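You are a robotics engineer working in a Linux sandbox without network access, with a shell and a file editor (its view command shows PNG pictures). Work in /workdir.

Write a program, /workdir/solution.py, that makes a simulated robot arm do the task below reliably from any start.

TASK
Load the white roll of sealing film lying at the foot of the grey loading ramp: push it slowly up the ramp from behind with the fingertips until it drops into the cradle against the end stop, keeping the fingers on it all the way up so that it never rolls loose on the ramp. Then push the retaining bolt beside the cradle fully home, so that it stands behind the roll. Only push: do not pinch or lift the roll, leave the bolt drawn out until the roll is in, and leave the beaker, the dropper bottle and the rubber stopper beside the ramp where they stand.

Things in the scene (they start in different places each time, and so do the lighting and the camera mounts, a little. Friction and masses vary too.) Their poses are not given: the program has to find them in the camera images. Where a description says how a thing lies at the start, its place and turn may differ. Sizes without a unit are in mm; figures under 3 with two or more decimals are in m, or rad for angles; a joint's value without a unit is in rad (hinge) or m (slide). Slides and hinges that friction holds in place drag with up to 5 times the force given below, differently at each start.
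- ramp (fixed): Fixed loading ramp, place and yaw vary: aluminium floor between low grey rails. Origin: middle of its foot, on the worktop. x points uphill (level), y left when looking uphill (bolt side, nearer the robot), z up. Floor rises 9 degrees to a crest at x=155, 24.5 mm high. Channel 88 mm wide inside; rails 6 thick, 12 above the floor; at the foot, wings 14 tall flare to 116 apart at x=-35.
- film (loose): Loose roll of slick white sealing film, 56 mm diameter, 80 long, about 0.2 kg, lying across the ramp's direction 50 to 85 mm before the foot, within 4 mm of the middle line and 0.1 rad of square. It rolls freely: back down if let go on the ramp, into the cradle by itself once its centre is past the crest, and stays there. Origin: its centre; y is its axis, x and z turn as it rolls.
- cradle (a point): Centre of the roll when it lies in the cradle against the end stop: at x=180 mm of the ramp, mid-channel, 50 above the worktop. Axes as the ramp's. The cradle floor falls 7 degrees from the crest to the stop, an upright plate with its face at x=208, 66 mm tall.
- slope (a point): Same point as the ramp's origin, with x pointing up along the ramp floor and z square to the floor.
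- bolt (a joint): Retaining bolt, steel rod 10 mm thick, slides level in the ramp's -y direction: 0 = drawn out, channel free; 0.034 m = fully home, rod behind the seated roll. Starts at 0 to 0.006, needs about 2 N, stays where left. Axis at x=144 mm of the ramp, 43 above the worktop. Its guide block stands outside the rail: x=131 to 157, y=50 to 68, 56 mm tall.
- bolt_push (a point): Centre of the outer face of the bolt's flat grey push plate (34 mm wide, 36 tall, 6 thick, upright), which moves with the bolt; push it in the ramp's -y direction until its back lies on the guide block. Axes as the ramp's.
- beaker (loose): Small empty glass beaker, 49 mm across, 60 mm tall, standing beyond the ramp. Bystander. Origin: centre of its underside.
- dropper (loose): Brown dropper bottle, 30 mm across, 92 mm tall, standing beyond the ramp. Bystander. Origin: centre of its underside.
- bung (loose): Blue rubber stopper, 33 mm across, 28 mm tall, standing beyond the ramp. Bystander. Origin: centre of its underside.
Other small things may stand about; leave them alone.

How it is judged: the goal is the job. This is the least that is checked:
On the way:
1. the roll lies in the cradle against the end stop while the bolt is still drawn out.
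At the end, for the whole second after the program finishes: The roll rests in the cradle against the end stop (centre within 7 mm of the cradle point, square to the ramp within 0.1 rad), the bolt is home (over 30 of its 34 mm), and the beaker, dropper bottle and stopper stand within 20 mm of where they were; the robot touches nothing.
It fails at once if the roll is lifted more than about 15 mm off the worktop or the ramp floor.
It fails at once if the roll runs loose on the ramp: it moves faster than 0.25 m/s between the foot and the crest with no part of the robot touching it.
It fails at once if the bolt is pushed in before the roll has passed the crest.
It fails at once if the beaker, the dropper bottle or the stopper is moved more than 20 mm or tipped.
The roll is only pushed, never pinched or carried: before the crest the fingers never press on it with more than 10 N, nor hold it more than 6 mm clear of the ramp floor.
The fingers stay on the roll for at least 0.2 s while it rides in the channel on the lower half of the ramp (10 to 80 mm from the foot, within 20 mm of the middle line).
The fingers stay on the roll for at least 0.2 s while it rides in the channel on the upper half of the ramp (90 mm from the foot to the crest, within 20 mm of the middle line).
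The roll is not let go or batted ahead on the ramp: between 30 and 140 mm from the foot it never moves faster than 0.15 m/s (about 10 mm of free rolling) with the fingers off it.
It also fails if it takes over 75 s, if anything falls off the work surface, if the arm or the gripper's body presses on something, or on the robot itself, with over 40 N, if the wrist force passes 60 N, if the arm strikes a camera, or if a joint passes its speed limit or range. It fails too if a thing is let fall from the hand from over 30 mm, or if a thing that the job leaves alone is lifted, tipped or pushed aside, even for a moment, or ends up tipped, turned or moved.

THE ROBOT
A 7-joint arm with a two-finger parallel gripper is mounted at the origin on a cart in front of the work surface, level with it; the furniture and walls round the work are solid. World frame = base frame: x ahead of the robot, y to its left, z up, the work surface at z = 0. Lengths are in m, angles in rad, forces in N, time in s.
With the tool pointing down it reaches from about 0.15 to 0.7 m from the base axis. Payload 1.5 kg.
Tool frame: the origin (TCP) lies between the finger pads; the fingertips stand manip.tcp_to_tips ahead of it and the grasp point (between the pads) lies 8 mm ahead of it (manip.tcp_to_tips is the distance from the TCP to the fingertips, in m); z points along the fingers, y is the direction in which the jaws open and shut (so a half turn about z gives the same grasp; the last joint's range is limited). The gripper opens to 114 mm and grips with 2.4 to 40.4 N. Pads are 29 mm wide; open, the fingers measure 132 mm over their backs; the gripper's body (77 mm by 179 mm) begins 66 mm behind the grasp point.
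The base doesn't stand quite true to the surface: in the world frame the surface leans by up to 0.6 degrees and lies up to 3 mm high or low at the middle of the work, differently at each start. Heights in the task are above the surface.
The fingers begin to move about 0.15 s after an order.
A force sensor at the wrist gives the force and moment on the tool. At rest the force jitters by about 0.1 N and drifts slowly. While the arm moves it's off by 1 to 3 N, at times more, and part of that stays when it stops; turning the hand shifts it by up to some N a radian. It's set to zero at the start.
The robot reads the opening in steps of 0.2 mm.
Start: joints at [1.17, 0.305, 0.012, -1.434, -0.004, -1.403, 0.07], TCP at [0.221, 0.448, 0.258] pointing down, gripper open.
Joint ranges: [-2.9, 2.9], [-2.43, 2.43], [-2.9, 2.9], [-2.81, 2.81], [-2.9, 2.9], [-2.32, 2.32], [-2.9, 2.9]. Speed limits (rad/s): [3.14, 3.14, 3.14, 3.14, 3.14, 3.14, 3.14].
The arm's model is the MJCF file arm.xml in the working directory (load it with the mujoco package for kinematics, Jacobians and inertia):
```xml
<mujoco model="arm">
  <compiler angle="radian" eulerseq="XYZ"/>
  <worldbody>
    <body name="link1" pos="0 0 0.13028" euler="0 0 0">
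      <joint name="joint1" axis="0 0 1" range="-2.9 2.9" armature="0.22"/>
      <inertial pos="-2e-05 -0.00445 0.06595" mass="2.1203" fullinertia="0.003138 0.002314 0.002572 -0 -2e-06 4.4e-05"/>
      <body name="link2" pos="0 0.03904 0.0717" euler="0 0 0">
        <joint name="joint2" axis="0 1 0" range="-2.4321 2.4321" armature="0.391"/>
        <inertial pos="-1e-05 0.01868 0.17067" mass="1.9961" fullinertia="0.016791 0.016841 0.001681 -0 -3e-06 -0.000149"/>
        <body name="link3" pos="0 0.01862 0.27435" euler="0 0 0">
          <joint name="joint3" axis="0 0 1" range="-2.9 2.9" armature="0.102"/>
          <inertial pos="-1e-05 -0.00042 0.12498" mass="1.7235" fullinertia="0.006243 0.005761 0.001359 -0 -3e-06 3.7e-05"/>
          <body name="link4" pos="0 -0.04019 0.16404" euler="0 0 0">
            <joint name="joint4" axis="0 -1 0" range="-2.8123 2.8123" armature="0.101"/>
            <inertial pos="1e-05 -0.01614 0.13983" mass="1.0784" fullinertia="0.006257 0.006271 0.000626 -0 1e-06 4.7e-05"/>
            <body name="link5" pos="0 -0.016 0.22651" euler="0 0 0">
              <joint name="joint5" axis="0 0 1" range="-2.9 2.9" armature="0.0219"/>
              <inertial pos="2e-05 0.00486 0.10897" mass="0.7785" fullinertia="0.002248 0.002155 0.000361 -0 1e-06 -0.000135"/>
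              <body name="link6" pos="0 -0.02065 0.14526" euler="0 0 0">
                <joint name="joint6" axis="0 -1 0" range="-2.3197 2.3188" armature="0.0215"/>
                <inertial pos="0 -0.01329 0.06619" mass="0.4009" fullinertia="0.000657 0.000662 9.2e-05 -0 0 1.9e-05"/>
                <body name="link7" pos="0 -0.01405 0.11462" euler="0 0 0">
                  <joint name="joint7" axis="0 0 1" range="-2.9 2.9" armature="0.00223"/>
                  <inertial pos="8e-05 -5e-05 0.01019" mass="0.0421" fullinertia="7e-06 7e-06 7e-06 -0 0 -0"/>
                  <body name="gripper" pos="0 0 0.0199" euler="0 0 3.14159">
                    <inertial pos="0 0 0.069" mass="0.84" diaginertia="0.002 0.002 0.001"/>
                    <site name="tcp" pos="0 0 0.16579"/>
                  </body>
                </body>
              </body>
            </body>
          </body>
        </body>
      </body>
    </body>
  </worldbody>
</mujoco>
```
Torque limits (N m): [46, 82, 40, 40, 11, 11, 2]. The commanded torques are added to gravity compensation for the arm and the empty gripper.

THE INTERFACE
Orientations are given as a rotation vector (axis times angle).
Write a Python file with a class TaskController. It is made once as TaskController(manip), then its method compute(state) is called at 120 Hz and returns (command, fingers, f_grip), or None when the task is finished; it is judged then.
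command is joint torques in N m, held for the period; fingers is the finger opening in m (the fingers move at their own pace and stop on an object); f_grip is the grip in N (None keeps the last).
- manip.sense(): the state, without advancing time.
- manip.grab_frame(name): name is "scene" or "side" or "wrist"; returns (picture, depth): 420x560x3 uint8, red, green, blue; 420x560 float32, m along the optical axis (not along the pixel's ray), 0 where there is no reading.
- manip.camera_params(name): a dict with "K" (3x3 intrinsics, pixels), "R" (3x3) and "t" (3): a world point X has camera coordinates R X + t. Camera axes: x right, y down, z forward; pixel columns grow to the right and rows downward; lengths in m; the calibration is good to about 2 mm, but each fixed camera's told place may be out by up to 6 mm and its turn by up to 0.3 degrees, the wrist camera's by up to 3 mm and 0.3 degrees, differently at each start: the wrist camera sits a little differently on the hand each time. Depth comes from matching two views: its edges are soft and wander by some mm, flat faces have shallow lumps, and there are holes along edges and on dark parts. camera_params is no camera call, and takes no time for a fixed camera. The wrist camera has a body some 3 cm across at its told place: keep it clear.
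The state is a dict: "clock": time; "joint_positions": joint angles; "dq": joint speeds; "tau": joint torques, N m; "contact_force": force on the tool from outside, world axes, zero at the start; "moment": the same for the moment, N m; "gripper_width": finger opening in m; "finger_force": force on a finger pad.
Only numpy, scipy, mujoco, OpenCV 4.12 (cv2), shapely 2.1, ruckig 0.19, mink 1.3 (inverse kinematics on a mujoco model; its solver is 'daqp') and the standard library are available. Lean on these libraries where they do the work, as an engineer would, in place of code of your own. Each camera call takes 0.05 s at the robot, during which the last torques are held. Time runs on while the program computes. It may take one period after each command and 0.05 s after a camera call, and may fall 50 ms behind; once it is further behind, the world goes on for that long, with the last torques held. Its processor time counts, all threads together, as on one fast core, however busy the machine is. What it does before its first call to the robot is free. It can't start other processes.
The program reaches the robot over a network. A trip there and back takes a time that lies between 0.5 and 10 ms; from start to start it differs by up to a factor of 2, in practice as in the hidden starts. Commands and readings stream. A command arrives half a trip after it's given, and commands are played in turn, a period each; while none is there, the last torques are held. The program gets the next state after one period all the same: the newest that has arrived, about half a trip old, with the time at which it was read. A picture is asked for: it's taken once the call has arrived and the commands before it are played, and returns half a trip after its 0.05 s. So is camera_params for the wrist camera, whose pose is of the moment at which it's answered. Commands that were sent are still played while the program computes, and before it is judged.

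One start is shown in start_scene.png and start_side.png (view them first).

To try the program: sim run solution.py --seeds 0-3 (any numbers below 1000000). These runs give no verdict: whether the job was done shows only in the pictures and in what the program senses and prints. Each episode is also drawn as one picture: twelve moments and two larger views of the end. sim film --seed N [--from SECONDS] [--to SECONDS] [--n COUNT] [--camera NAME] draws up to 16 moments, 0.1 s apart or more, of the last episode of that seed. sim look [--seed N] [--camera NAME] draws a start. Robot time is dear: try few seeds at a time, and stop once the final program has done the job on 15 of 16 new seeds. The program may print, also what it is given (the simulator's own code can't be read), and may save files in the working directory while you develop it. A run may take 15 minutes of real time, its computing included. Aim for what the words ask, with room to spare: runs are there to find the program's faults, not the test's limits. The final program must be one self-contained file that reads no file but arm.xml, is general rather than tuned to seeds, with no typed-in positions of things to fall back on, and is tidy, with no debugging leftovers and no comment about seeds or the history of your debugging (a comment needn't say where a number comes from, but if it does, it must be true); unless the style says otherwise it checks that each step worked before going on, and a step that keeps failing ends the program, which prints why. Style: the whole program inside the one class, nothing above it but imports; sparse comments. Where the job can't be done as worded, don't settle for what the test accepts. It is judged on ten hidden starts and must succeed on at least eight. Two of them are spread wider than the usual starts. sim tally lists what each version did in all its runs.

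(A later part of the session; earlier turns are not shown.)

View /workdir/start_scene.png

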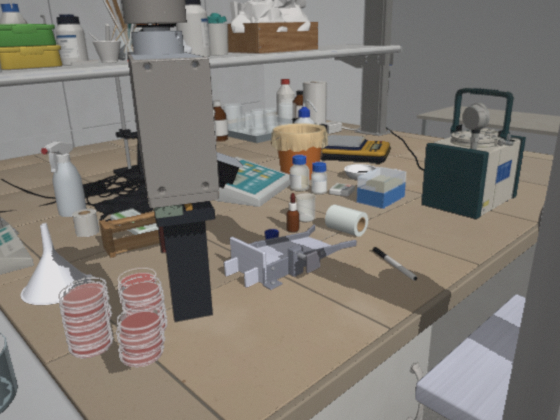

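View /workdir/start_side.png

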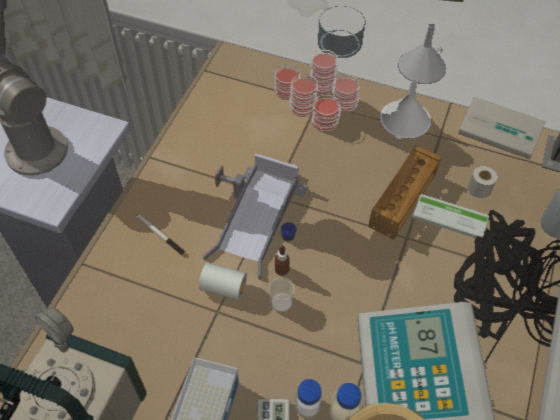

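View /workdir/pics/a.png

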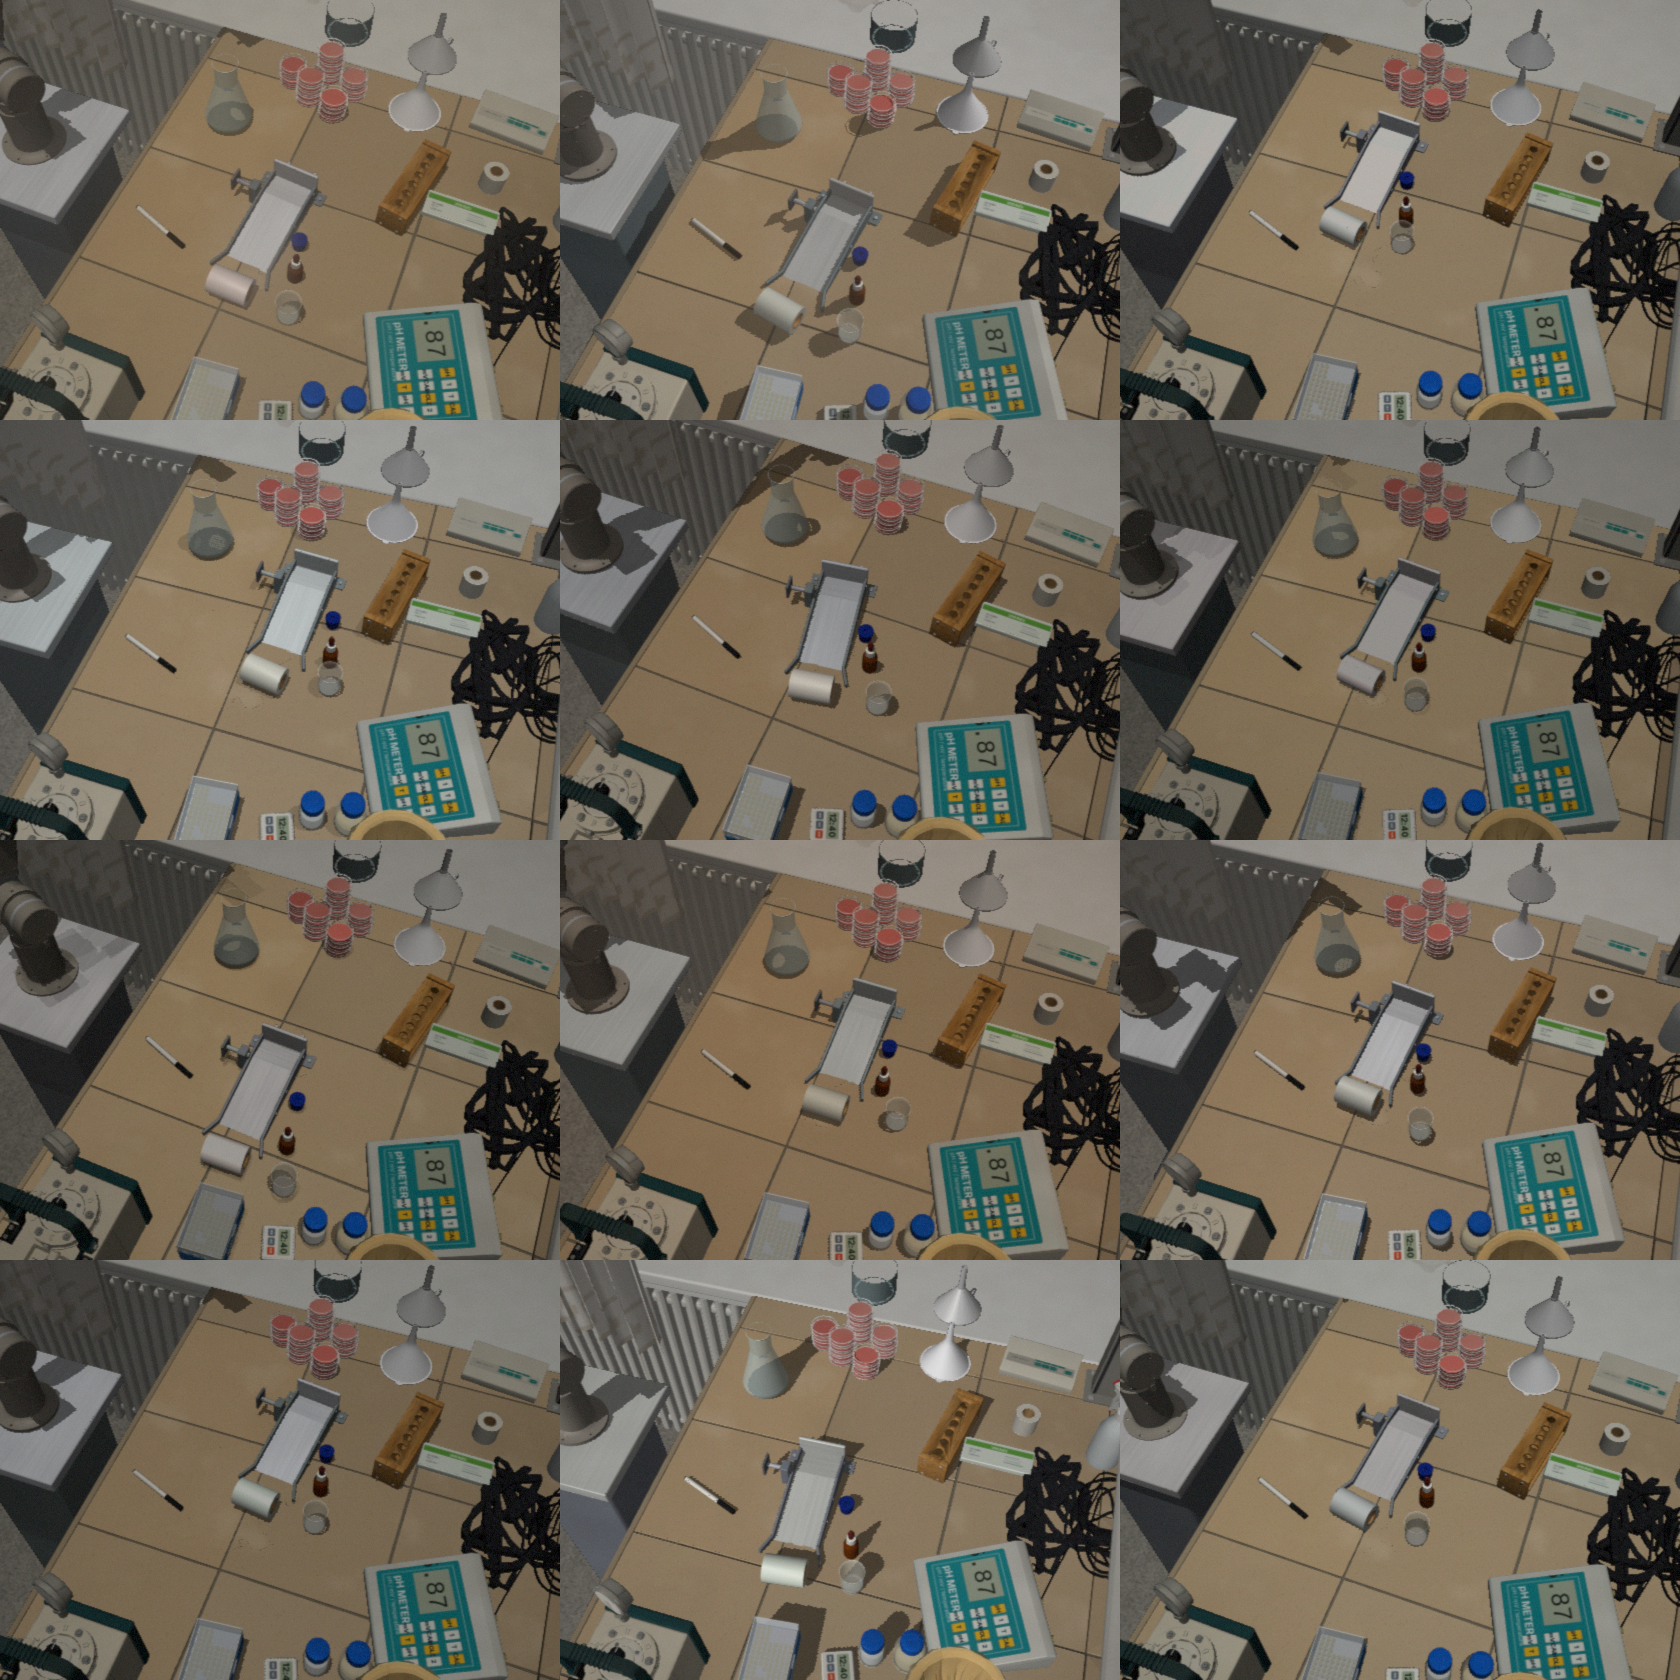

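```bash
cd /workdir; cat > dev/base.py <<'E'
import cv2
import mink
import mujoco
import numpy as np
from ruckig import InputParameter, Ruckig, Synchronization, Trajectory
from scipy.optimize import least_squares
from scipy.spatial.transform import Rotation


class TaskController:
    DT = 1 / 120
    TORQUE_MAX = np.array([46, 82, 40, 40, 11, 11, 2.0])
    CREST, CREST_Z = 0.155, 0.0245

    class Failed(Exception):
        pass

    def __init__(self, manip):
        cv2.setNumThreads(1)
        self.model = mujoco.MjModel.from_xml_path("arm.xml")
        self.data = mujoco.MjData(self.model)
        self.ik = mink.Configuration(self.model)
        self.hand_task = mink.FrameTask("tcp", "site", 1.0, 1.0)
        self.posture_task = mink.PostureTask(self.model, [0, 0, 0.03, 0, 0.003, 0, 0])
        self.posture_task.set_target(np.zeros(7))
        self.limits = [mink.ConfigurationLimit(self.model)]
        self.manip = manip
        self.tips = manip.tcp_to_tips
        self.fingers = 0.114
        self.q_ref = None
        self.log=[]; self.shots=[]
        self.job = self.run()

    def compute(self, state):
        self.state = state
        q = state["joint_positions"]
        if self.q_ref is None:
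            self.q_ref, self.dq_ref, self.ddq_ref, self.trim = q.copy(), np.zeros(7), np.zeros(7), np.zeros(7)
            self.ik.update(q)
            self.goal = self.pose(q)
        try:
            next(self.job)
        except StopIteration:
            return None
        tau=self.torque()
        self.log.append(np.r_[state['clock'],q,state['dq'],self.q_ref,self.dq_ref,tau,state['contact_force'],self.pose(q),self.goal,state['tau']])
        return tau, self.fingers, 20.0

    def pose(self, q):
        self.data.qpos[:] = q
        mujoco.mj_kinematics(self.model, self.data)
        axes = self.data.site_xmat[0].reshape(3, 3)
        return np.r_[self.data.site_xpos[0] + self.tips * axes[:, 2], np.arctan2(axes[1, 0], axes[0, 0])]

    def torque(self):
        m, d = self.model, self.data
        q, dq = self.state["joint_positions"], self.state["dq"]
        d.qpos[:] = q
        mujoco.mj_forward(m, d)
        M = np.zeros((7, 7))
        mujoco.mj_fullM(m, M, d.qM)
        e, de = self.q_ref - q, self.dq_ref - dq
        spring = M @ (400 * e) + np.array([50,50,50,50,20,20,4]) * e
        self.trim = np.clip(self.trim + 4 * self.DT * spring, -0.3 * self.TORQUE_MAX, 0.3 * self.TORQUE_MAX)
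        tau = spring + self.trim + M @ (self.ddq_ref + 30 * de)+np.array([1,1,1,1,.3,.3,.05])*de
        return np.clip(tau, -self.TORQUE_MAX, self.TORQUE_MAX)

    def follow(self, goal):
        self.goal = goal
        R = Rotation.from_euler("xz", [np.pi, goal[3]]).as_matrix()
        self.hand_task.set_target(mink.SE3.from_rotation_and_translation(mink.SO3.from_matrix(R), goal[:3] + [0, 0, self.tips]))
        v = mink.solve_ik(self.ik, [self.hand_task, self.posture_task], self.DT, "daqp", 1e-6, limits=self.limits)
        v = np.clip(v, self.dq_ref - 10*self.DT, self.dq_ref + 10*self.DT)
        self.ik.integrate_inplace(v, self.DT)
        self.ddq_ref = (v - self.dq_ref) / self.DT
        self.q_ref, self.dq_ref = self.ik.q, v

    def hold(self, t):
        for _ in range(round(t / self.DT)):
            self.follow(self.goal)
            yield

    def move(self, goal, speed):
        inp = InputParameter(4)
        inp.current_position, inp.target_position = list(self.goal), list(goal)
        inp.max_velocity = [speed] * 3 + [1.0]
        inp.max_acceleration = [3*speed] * 3 + [3.0]
        inp.max_jerk = [15*speed] * 3 + [15.0]
        inp.synchronization = Synchronization.Phase
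        tr = Trajectory(4)
        Ruckig(4).calculate(inp, tr)
        for t in np.arange(self.DT, tr.duration + self.DT, self.DT):
            self.follow(np.array(tr.at_time(min(t, tr.duration))[0]))
            yield

    def cloud(self, name):
        cam = self.manip.camera_params(name)
        im, depth = self.manip.grab_frame(name)
        self.shots.append((name,im,depth,cam,self.state))
        return self.unproject(depth,cam)

    @staticmethod
    def unproject(depth, cam):
        v, u = np.nonzero(depth)
        K = cam["K"]
        rays = np.c_[(u - K[0, 2]) / K[0, 0], (v - K[1, 2]) / K[1, 1], np.ones(len(u))]
        return (rays * depth[v, u, None] - cam["t"]) @ cam["R"]

    @staticmethod
    def worktop(p):
        p = p[::7]
        p = p[(abs(p[:, 2]) < 0.025)]
        A = np.c_[p[:, :2], np.ones(len(p))]
        plane = np.array([0, 0, np.median(p[:, 2])])
        for band in (0.01, 0.006, 0.004, 0.003):
            k = abs(p[:, 2] - A @ plane) < band
            plane = np.linalg.lstsq(A[k], p[k, 2], rcond=None)[0]
        return plane

    @classmethod
    def floor(cls, x):
        return np.interp(x, [0, cls.CREST, 0.208], [0, cls.CREST_Z, 0.018])

    @classmethod
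    def relief(cls, x, y):
        h = np.where((abs(y) < 0.05) & (x > 0) & (x < 0.208), cls.floor(x) + 0.012 * (abs(y) > 0.044), 0)
        h[(x > -0.035) & (x <= 0) & (abs(abs(y) - 0.047 + 0.4 * x) < 0.003)] = 0.014
        for x0, x1, y0, y1, top in ((0.208, 0.214, -0.05, 0.05, 0.066), (0.131, 0.157, 0.05, 0.068, 0.056), (0.139,0.149,0.068,0.1,0.048),(0.127,0.161,0.099,0.105,0.061)):
            h[(x > x0) & (x < x1) & (y > y0) & (y < y1)] = top
        return h

    @classmethod
    def search(cls, p):
        cell, n, half = 0.005, 200, 32
        corner = np.array([0.0, -0.5])
        ij = np.floor((p[:, :2] - corner) / cell).astype(int)
        k = ((ij >= 0) & (ij < n)).all(1) & (p[:,2]>-0.02)
        p,ij=p[k],ij[k]
        plane = cls.worktop(p)
        z = p[:, 2] - p[:, :2] @ plane[:2] - plane[2]
        top = np.full((n, n), -1, np.float32)
        np.maximum.at(top, tuple(ij.T), z.astype(np.float32))
        seen = (top > -1).astype(np.float32)
        top = np.clip(top, 0, 0.07)
        gx, gy = np.mgrid[-half:half + 1, -half:half + 1] * cell
        best=[]
        for yaw in np.radians(np.arange(0, 181, 5)):
            c, s = np.cos(yaw), np.sin(yaw)
            x, y = c * gx + s * gy + 0.09, c * gy - s * gx
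            mask = ((x > -0.025) & (x < 0.225) & (y > -0.058) & (y < 0.115)).astype(np.float32)
            t = cls.relief(x, y).astype(np.float32) * mask
            corr = lambda a, b: cv2.matchTemplate(a, b, cv2.TM_CCORR)
            energy = corr(top * top, mask) + corr(seen, t * t)
            score = 2 * corr(top, t) / (energy + 0.1 * (t * t).sum())
            i = np.unravel_index(score.argmax(), score.shape)
            best.append((score[i], *(corner + (np.array(i) + half + 0.5) * cell - 0.09 * np.array([c, s])), yaw))
        return max(best),plane,best

    def run(self):
        yield from self.hold(0.2)
        (sc,x,y,yaw),plane,_=self.search(self.cloud('side'))
        print(sc,x,y,yaw,plane)
        c,s=np.cos(yaw),np.sin(yaw)
        W=lambda a,b,z:np.array([x+c*a-s*b,y+s*a+c*b,z,yaw-np.pi/2])
        yield from self.hold(0.1)
        yield from self.move(W(0.05,0.09,0.24),0.3)
        yield from self.hold(0.4)
        self.cloud('wrist')
        yield from self.hold(0.1)
        yield from self.move(W(0.05,0.09,0.15),0.2)
        yield from self.hold(0.4)
        self.cloud('wrist');yield
        self.cloud('wrist');yield
        self.fingers=0
        yield from self.move(W(-0.1,0.0,0.15),0.15)
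        yield from self.hold(0.3)
        self.cloud('wrist');self.cloud('scene');self.cloud('side')
        yield from self.move(W(0.0,0.0,0.165),0.03)
        yield from self.hold(0.3)
        import pickle,os
        pickle.dump((np.array(self.log),self.shots,(x,y,yaw)),open('/workdir/data/look_%.3f.pkl'%x,'wb'))
E
cat > dev/t1.py <<'E'
import sys,pickle,glob,time,numpy as np
sys.path.insert(0,'dev')
from base import TaskController as T
for f in sorted(glob.glob('data/cap*.pkl')):
    d=pickle.load(open(f,'rb'));(im,dp),c=d['side']
    t=time.time();p=T.unproject(dp,c);b,pl,al=T.search(p);print(np.round(b,3),pl.round(4),time.time()-t);print(np.round([a[0] for a in al],2))
    z=p[:,2]-p[:,:2]@pl[:2]-pl[2]
    for n,(x0,x1,y0,y1) in dict(tip=(.55,.66,-.46,-.32),bott=(.73,.87,-.35,-.29),flask=(.3,.45,.15,.35),petri=(.43,.65,.3,.47),pump=(.3,.5,-.5,-.38),meter=(.8,.9,-.3,-.1)).items():
        k=(p[:,0]>x0)&(p[:,0]<x1)&(p[:,1]>y0)&(p[:,1]<y1)&(z>.03)
        if k.sum(): print(' ',n,np.percentile(z[k],99).round(3),p[k,:2].min(0).round(3),p[k,:2].max(0).round(3))
E
python dev/t1.py; python -c "import mujoco;print(mujoco.__version__, mujoco.mj_fullM.__doc__)"
```

```text
[ 0.756  0.565 -0.072  1.658] [ 0.0109 -0.0025 -0.0081] 0.2640259265899658
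[0.64 0.66 0.66 0.67 0.68 0.67 0.67 0.66 0.66 0.65 0.63 0.64 0.65 0.66
 0.67 0.69 0.7  0.72 0.73 0.76 0.71 0.69 0.68 0.66 0.62 0.61 0.6  0.62
 0.62 0.62 0.63 0.61 0.6  0.61 0.62 0.62 0.65]
  tip 0.077 [ 0.554 -0.46 ] [ 0.651 -0.325]
  bott 0.101 [ 0.751 -0.35 ] [ 0.87  -0.292]
  petri 0.087 [0.434 0.3  ] [0.641 0.469]
  pump 0.269 [ 0.329 -0.5  ] [ 0.5   -0.381]
  meter 0.047 [ 0.822 -0.299] [ 0.9   -0.101]
[ 0.738  0.622 -0.096  1.396] [-0.0043  0.0088  0.0042] 0.1039421558380127
[0.64 0.66 0.66 0.66 0.67 0.67 0.67 0.66 0.65 0.67 0.67 0.67 0.68 0.66
 0.69 0.71 0.74 0.73 0.7  0.7  0.67 0.66 0.63 0.61 0.6  0.59 0.61 0.63
 0.62 0.62 0.61 0.6  0.59 0.59 0.59 0.59 0.58]
  tip 0.077 [ 0.55  -0.458] [ 0.645 -0.322]
  bott 0.132 [ 0.745 -0.35 ] [ 0.87 -0.29]
  flask 0.157 [0.303 0.167] [0.419 0.346]
  petri 0.089 [0.431 0.3  ] [0.626 0.469]
  pump 0.272 [ 0.302 -0.5  ] [ 0.495 -0.381]
  meter 0.065 [ 0.806 -0.3  ] [ 0.9 -0.1]
[ 0.758  0.598 -0.111  1.745] [-0.0092 -0.0016  0.0078] 0.10238170623779297
[0.62 0.65 0.66 0.66 0.67 0.67 0.68 0.68 0.68 0.67 0.66 0.65 0.64 0.65
 0.65 0.66 0.67 0.68 0.69 0.74 0.76 0.73 0.72 0.68 0.66 0.65 0.61 0.61
 0.6  0.59 0.59 0.58 0.58 0.58 0.58 0.61 0.63]
  tip 0.077 [ 0.555 -0.46 ] [ 0.655 -0.332]
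  bott 0.101 [ 0.748 -0.35 ] [ 0.87 -0.29]
  flask 0.158 [0.316 0.161] [0.424 0.335]
  petri 0.09 [0.43 0.3 ] [0.637 0.469]
  pump 0.271 [ 0.312 -0.5  ] [ 0.5  -0.38]
  meter 0.051 [ 0.816 -0.3  ] [ 0.9   -0.101]
[ 0.751  0.65  -0.162  1.484] [ 0.006   0.0107 -0.0055] 0.10193896293640137
[0.64 0.66 0.67 0.67 0.66 0.66 0.66 0.65 0.64 0.66 0.66 0.66 0.68 0.66
 0.68 0.69 0.74 0.75 0.7  0.71 0.67 0.66 0.64 0.62 0.61 0.6  0.6  0.63
 0.62 0.62 0.61 0.61 0.64 0.64 0.64 0.65 0.65]
  tip 0.077 [ 0.557 -0.442] [ 0.655 -0.32 ]
  bott 0.102 [ 0.754 -0.35 ] [ 0.87 -0.29]
  flask 0.16 [0.301 0.174] [0.424 0.313]
  petri 0.091 [0.43 0.3 ] [0.641 0.47 ]
  pump 0.272 [ 0.301 -0.5  ] [ 0.5  -0.38]
  meter 0.072 [ 0.815 -0.3  ] [ 0.9 -0.1]
3.10.0 mj_fullM(m: mujoco._structs.MjModel, d: mujoco._structs.MjData, dst: typing.Annotated[numpy.typing.NDArray[numpy.float64], "[m, n]", "flags.writeable", "flags.c_contiguous"]) -> None

Convert sparse inertia matrix into full (i.e. dense) matrix.
```

```bash
cd /workdir; python - <<'E'
import re
s=open('dev/base.py').read()
s=s.replace("mujoco.mj_fullM(m, M, d.qM)","mujoco.mj_fullM(m, d, M)")
a=s.index("        top = np.full((n, n), -1");b=s.index("    def run(self)")
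s=s[:a]+'''        flat = ij[:, 0] * n + ij[:, 1]
        count = np.bincount(flat, minlength=n * n)
        height = np.where(count > 0, np.bincount(flat, z, n * n) / np.maximum(count, 1), np.nan).astype(np.float32)
        x, y = (g.ravel() for g in np.meshgrid(np.arange(-0.02, 0.21, 0.02), [-0.07,-0.03, -0.01, 0.01, 0.03,0.07]))
        x,y=np.r_[x,[0.211]*5],np.r_[y,np.linspace(-.04,.04,5)]
        want = cls.relief(x, y).astype(np.float32)
        tol = np.where(want>0.05,0.025,0.005).astype(np.float32)
        spots = np.flatnonzero(abs(height - cls.floor(0.1)) < 0.004)
        best=[]
        for yaw in np.radians(np.arange(0, 181, 4)):
            c, s = np.cos(yaw), np.sin(yaw)
            step = np.round((c * (x - 0.1) - s * y) / cell) * n + np.round((s * (x - 0.1) + c * y) / cell)
            miss = (height.take(spots[:, None] + step.astype(int), mode="clip") - want) / tol
            score = np.nan_to_num(1 / (1 + miss**2), nan=0.3).mean(1)
            i = np.array(divmod(spots[score.argmax()], n))
            best.append((score.max(), *(corner + (i + 0.5) * cell - 0.1 * np.array([c, s])), yaw))
        return max(best),plane,best

'''+s[b:]
open('dev/base.py','w').write(s)
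E
python dev/t1.py | grep -v '^  '
```

```text
[ 0.836  0.566 -0.077  1.606] [ 0.0109 -0.0025 -0.0081] 0.08767819404602051
[0.61 0.6  0.61 0.59 0.59 0.58 0.6  0.6  0.62 0.64 0.63 0.65 0.66 0.66
 0.66 0.71 0.72 0.71 0.72 0.74 0.76 0.78 0.81 0.84 0.8  0.78 0.75 0.72
 0.69 0.72 0.72 0.68 0.68 0.68 0.67 0.65 0.65 0.65 0.65 0.6  0.61 0.6
 0.6  0.59 0.59 0.58]
[ 0.746  0.615 -0.096  1.396] [-0.0043  0.0088  0.0042] 0.07724380493164062
[0.6  0.61 0.59 0.6  0.59 0.6  0.62 0.63 0.63 0.62 0.62 0.65 0.65 0.66
 0.69 0.68 0.69 0.7  0.73 0.74 0.75 0.73 0.72 0.68 0.67 0.68 0.64 0.64
 0.62 0.64 0.62 0.61 0.61 0.59 0.6  0.6  0.59 0.57 0.56 0.57 0.57 0.55
 0.56 0.55 0.54 0.52]
[ 0.818  0.595 -0.116  1.745] [-0.0092 -0.0016  0.0078] 0.0704505443572998
[0.61 0.61 0.61 0.61 0.6  0.58 0.59 0.58 0.57 0.57 0.58 0.59 0.6  0.61
 0.64 0.65 0.65 0.66 0.67 0.68 0.71 0.73 0.76 0.76 0.8  0.82 0.79 0.76
 0.69 0.68 0.68 0.67 0.65 0.63 0.65 0.66 0.63 0.6  0.62 0.6  0.59 0.57
 0.57 0.57 0.57 0.56]
[ 0.832  0.635 -0.161  1.396] [ 0.006   0.0107 -0.0055] 0.07454657554626465
[0.63 0.61 0.61 0.61 0.59 0.6  0.6  0.59 0.61 0.63 0.62 0.64 0.64 0.65
 0.67 0.69 0.71 0.73 0.77 0.79 0.83 0.83 0.81 0.77 0.72 0.71 0.71 0.69
 0.67 0.65 0.65 0.64 0.64 0.64 0.64 0.63 0.6  0.6  0.59 0.59 0.59 0.56
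 0.59 0.57 0.57 0.57]
```

```bash
cd /workdir; sim run dev/base.py --seeds 16; sim run dev/base.py --seeds 2-3; ls data
```

```text
seed 16: stopped at 0.33 s: joint 3 passed its speed limit (0.33 s, 0.06 s of it while the program computed)
  peaks (forces smoothed over 0.04 s; joint_speed as a share of its limit): {'wrist_N': 30.23, 'joint_speed': 1.17}
  printed:
    0.8409939 0.5640100503297499 -0.20243908270190958 1.53588974175501 [ 0.00101628 -0.0052074   0.00071062]
1 run
seed 2: stopped at 0.32 s: joint 3 passed its speed limit (0.32 s, 0.05 s of it while the program computed)
  peaks (forces smoothed over 0.04 s; joint_speed as a share of its limit): {'wrist_N': 33.38, 'joint_speed': 1.14}
  printed:
    0.8330075 0.6351351822333069 -0.1609807753012208 1.3962634015954636 [ 0.00646947  0.01060215 -0.0057271 ]
seed 3: stopped at 0.37 s: joint 1 passed its speed limit (0.37 s, 0.1 s of it while the program computed)
  peaks (forces smoothed over 0.04 s; joint_speed as a share of its limit): {'wrist_N': 17.49, 'joint_speed': 1.12}
  printed:
    0.85124516 0.5659899496702501 -0.07243908270190962 1.6057029118347832 [ 0.01087056 -0.00259168 -0.00813128]
2 run
cap0_946.pkl
cap1_948.pkl
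cap2_949.pkl
cap3_945.pkl
```

```bash
cd /workdir; cat > dev/idn.py <<'E'
import numpy as np, mujoco, pickle
class TaskController:
    def __init__(s, manip):
        s.m=mujoco.MjModel.from_xml_path('arm.xml');s.d=mujoco.MjData(s.m);s.k=0;s.log=[];s.q0=None
        s.rng=np.random.default_rng(0);s.u=np.zeros(7)
    def compute(s,st):
        q,dq=st['joint_positions'],st['dq']
        if s.q0 is None:s.q0=q.copy()
        s.d.qpos[:]=q;mujoco.mj_forward(s.m,s.d);M=np.zeros((7,7));mujoco.mj_fullM(s.m,s.d,M)
        tau=M@(64*(s.q0-q)-10*dq)
        k=s.k;s.k+=1
        j,ph=divmod(k-30,72)
        u=np.zeros(7)
        if 0<=j<7: u[j]=[3,4,2,2.5,.7,.7,.2][j]*(1 if ph<24 else -1 if ph<48 else 0)
        tau=tau+u
        s.log.append(np.r_[st['clock'],q,dq,tau,st['tau'],s.d.qfrc_bias,st['contact_force']])
        if k%20==0: np.save('/workdir/data/idn.npy',np.array(s.log))
        if k>560: print(M.round(3)); return None
        return tau,0.114,None
E
sim run dev/idn.py --seeds 2; cat > dev/plot.py <<'E'
import cv2,numpy as np
def plot(panels,t,fn,W=1600,H=200):
    out=[]
    cols=[(200,0,0),(0,140,0),(0,0,220),(0,150,200),(180,0,180),(120,120,0),(0,0,0)]
    for name,Y in panels:
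        Y=np.array(Y).reshape(len(t),-1);im=np.full((H,W,3),255,np.uint8)
        lo,hi=np.nanmin(Y),np.nanmax(Y);hi+=1e-9
        X=(t-t[0])/(t[-1]-t[0])*(W-1)
        st=1 if t[-1]-t[0]>6 else .2
        for s in np.arange(np.ceil(t[0]),t[-1],st):
            x=int((s-t[0])/(t[-1]-t[0])*(W-1));cv2.line(im,(x,0),(x,H),(230,230,230));cv2.putText(im,'%g'%round(s,1),(x,H-3),0,.35,(90,90,90))
        y0=int((hi)/(hi-lo)*(H-1));cv2.line(im,(0,y0),(W,y0),(190,190,190))
        for i in range(Y.shape[1]):
            cv2.polylines(im,[np.c_[X,(hi-Y[:,i])/(hi-lo)*(H-1)].astype(np.int32)],False,cols[i%7],1,cv2.LINE_AA)
        cv2.putText(im,'%s [%.4g, %.4g]'%(name,lo,hi),(5,15),0,.5,(0,0,0));im[-1]=0
        out.append(im)
    cv2.imwrite(fn,np.vstack(out))
E
python - <<'E'
import sys;sys.path.insert(0,'/workdir/dev')
from plot import *
L=np.load('/workdir/data/idn.npy');t=L[:,0]
print(np.diff(t)[:20])
P=[]
for j in range(7):
    P.append((f'j{j+1} cmd, tau-g',np.c_[L[:,15+j],L[:,22+j]-L[:,29+j]]))
    P.append((f'j{j+1} dq, diff q',np.c_[L[:,8+j],np.gradient(L[:,1+j],1/120)]))
plot(P,t,'/workdir/pics/a.png',H=130)
E
```

View /workdir/pics/a.png

```text
seed 2: ran (5.98 s)
  peaks (forces smoothed over 0.04 s; joint_speed as a share of its limit): {'wrist_N': 3.0, 'joint_speed': 0.26}
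  printed:
    [[ 8.460e-01 -5.300e-02  4.390e-01  8.000e-03  9.900e-02  7.000e-03
      -1.000e-03]
     [-5.300e-02  1.639e+00  8.200e-02 -3.240e-01  1.800e-02  3.300e-02
      -0.000e+00]
     [ 4.390e-01  8.200e-02  4.560e-01  1.000e-02  8.500e-02  1.800e-02
      -1.000e-03]
     [ 8.000e-03 -3.240e-01  1.000e-02  4.600e-01 -1.700e-02  5.200e-02
       0.000e+00]
     [ 9.900e-02  1.800e-02  8.500e-02 -1.700e-02  6.300e-02 -1.000e-03
       0.000e+00]
     [ 7.000e-03  3.300e-02  1.800e-02  5.200e-02 -1.000e-03  6.100e-02
      -0.000e+00]
     [-1.000e-03 -0.000e+00 -1.000e-03  0.000e+00  0.000e+00 -0.000e+00
       3.000e-03]]
seed 2 drawn, picture: /workdir/pics/film_8_2.png
1 run
[0.0083 0.0084 0.0083 0.0083 0.0084 0.0083 0.0083 0.0084 0.0083 0.0083
 0.0084 0.0083 0.0083 0.0084 0.0083 0.0083 0.0084 0.0083 0.0083 0.0084]
```

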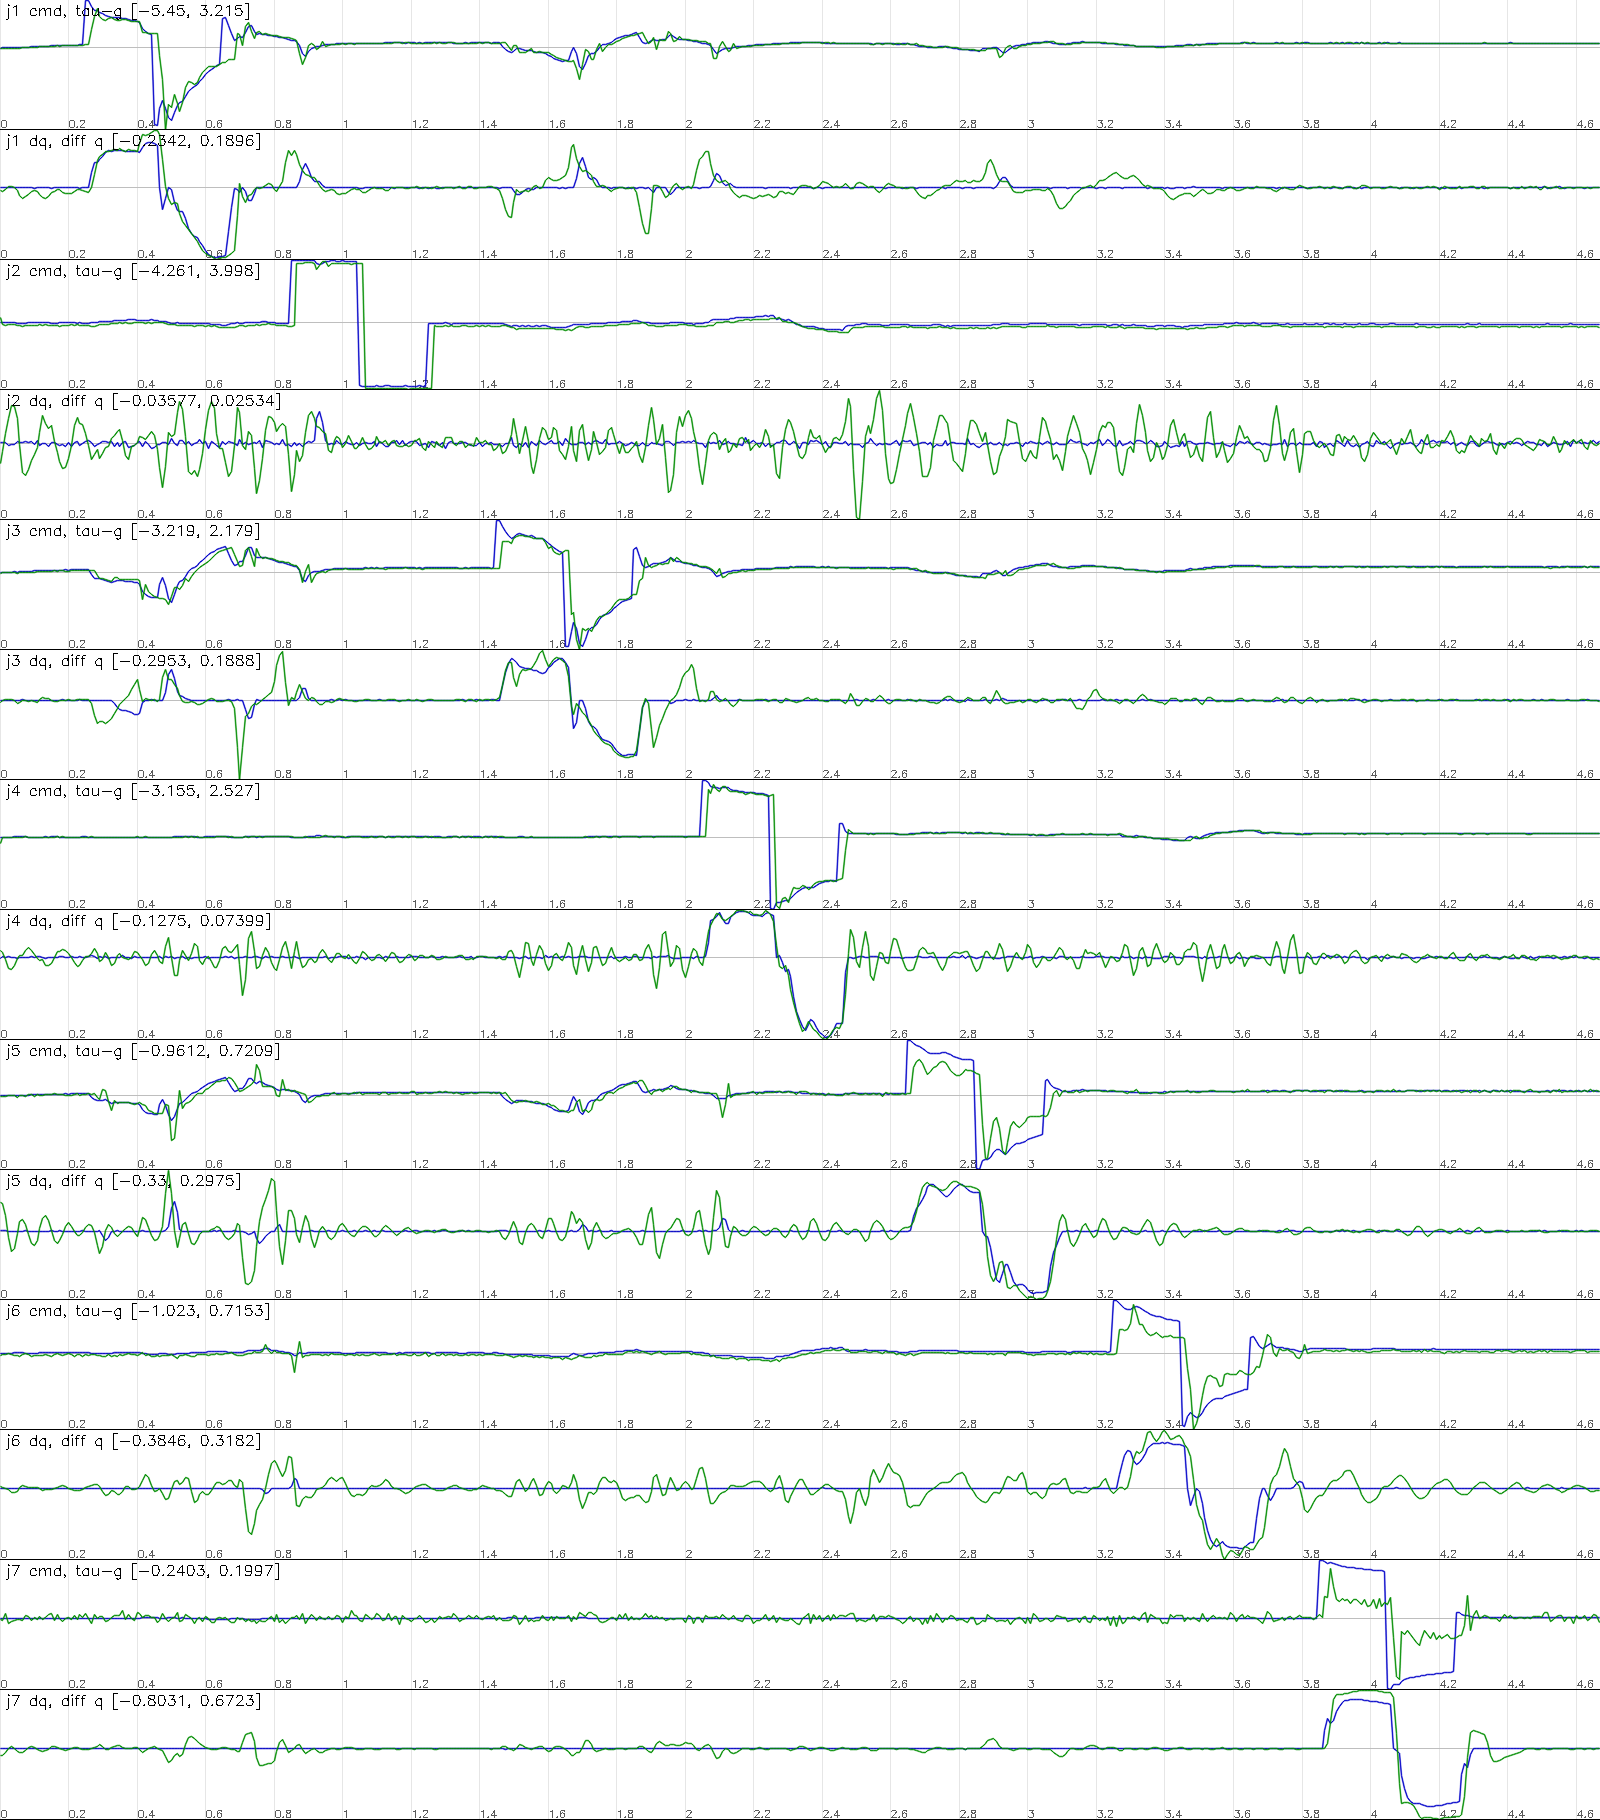

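```bash
cd /workdir; python - <<'E'
import sys;sys.path.insert(0,'/workdir/dev')
from plot import *
L=np.load('/workdir/data/idn.npy');t=L[:,0]
P=[]
for j in range(7):
    dq=L[:,8+j];th=np.r_[0,np.cumsum((dq[1:]+dq[:-1])/2)/120]
    P.append((f'j{j+1} theta,q',np.c_[th,L[:,1+j]-L[0,1+j]]))
    P.append((f'j{j+1} theta-q',th-(L[:,1+j]-L[0,1+j])))
    a=30+72*j
    for sl in (slice(a+12,a+24),slice(a+38,a+48)):
        print(j+1,'cmd',L[sl,15+j].mean().round(3),'meas',(L[sl,22+j]-L[sl,29+j]).mean().round(3),'dq',dq[sl].mean().round(3),'dqlink',np.diff(L[sl,1+j]).mean().round(5)*120,'g',L[a,29+j].round(2))
plot(P,t,'/workdir/pics/a.png',H=120)
E
```

View /workdir/pics/a.png

```text
1 cmd 1.606 meas 1.552 dq 0.128 dqlink 0.1416 g 0.0
1 cmd -1.777 meas -1.608 dq -0.203 dqlink -0.2124 g 0.0
2 cmd 3.922 meas 3.764 dq 0.0 dqlink 0.0 g -15.79
2 cmd -4.082 meas -4.245 dq 0.0 dqlink -0.0 g -15.79
3 cmd 1.215 meas 1.129 dq 0.126 dqlink 0.1524 g -0.61
3 cmd -1.406 meas -1.315 dq -0.185 dqlink -0.1956 g -0.61
4 cmd 1.96 meas 1.92 dq 0.068 dqlink 0.0708 g 8.57
4 cmd -2.022 meas -1.975 dq -0.113 dqlink -0.12 g 8.57
5 cmd 0.498 meas 0.329 dq 0.197 dqlink 0.222 g -0.38
5 cmd -0.572 meas -0.32 dq -0.283 dqlink -0.3144 g -0.38
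6 cmd 0.475 meas 0.23 dq 0.24 dqlink 0.288 g -0.02
6 cmd -0.54 meas -0.289 dq -0.316 dqlink -0.35159999999999997 g -0.02
7 cmd 0.167 meas 0.054 dq 0.546 dqlink 0.6636 g 0.0
7 cmd -0.187 meas -0.062 dq -0.642 dqlink -0.792 g 0.0
```

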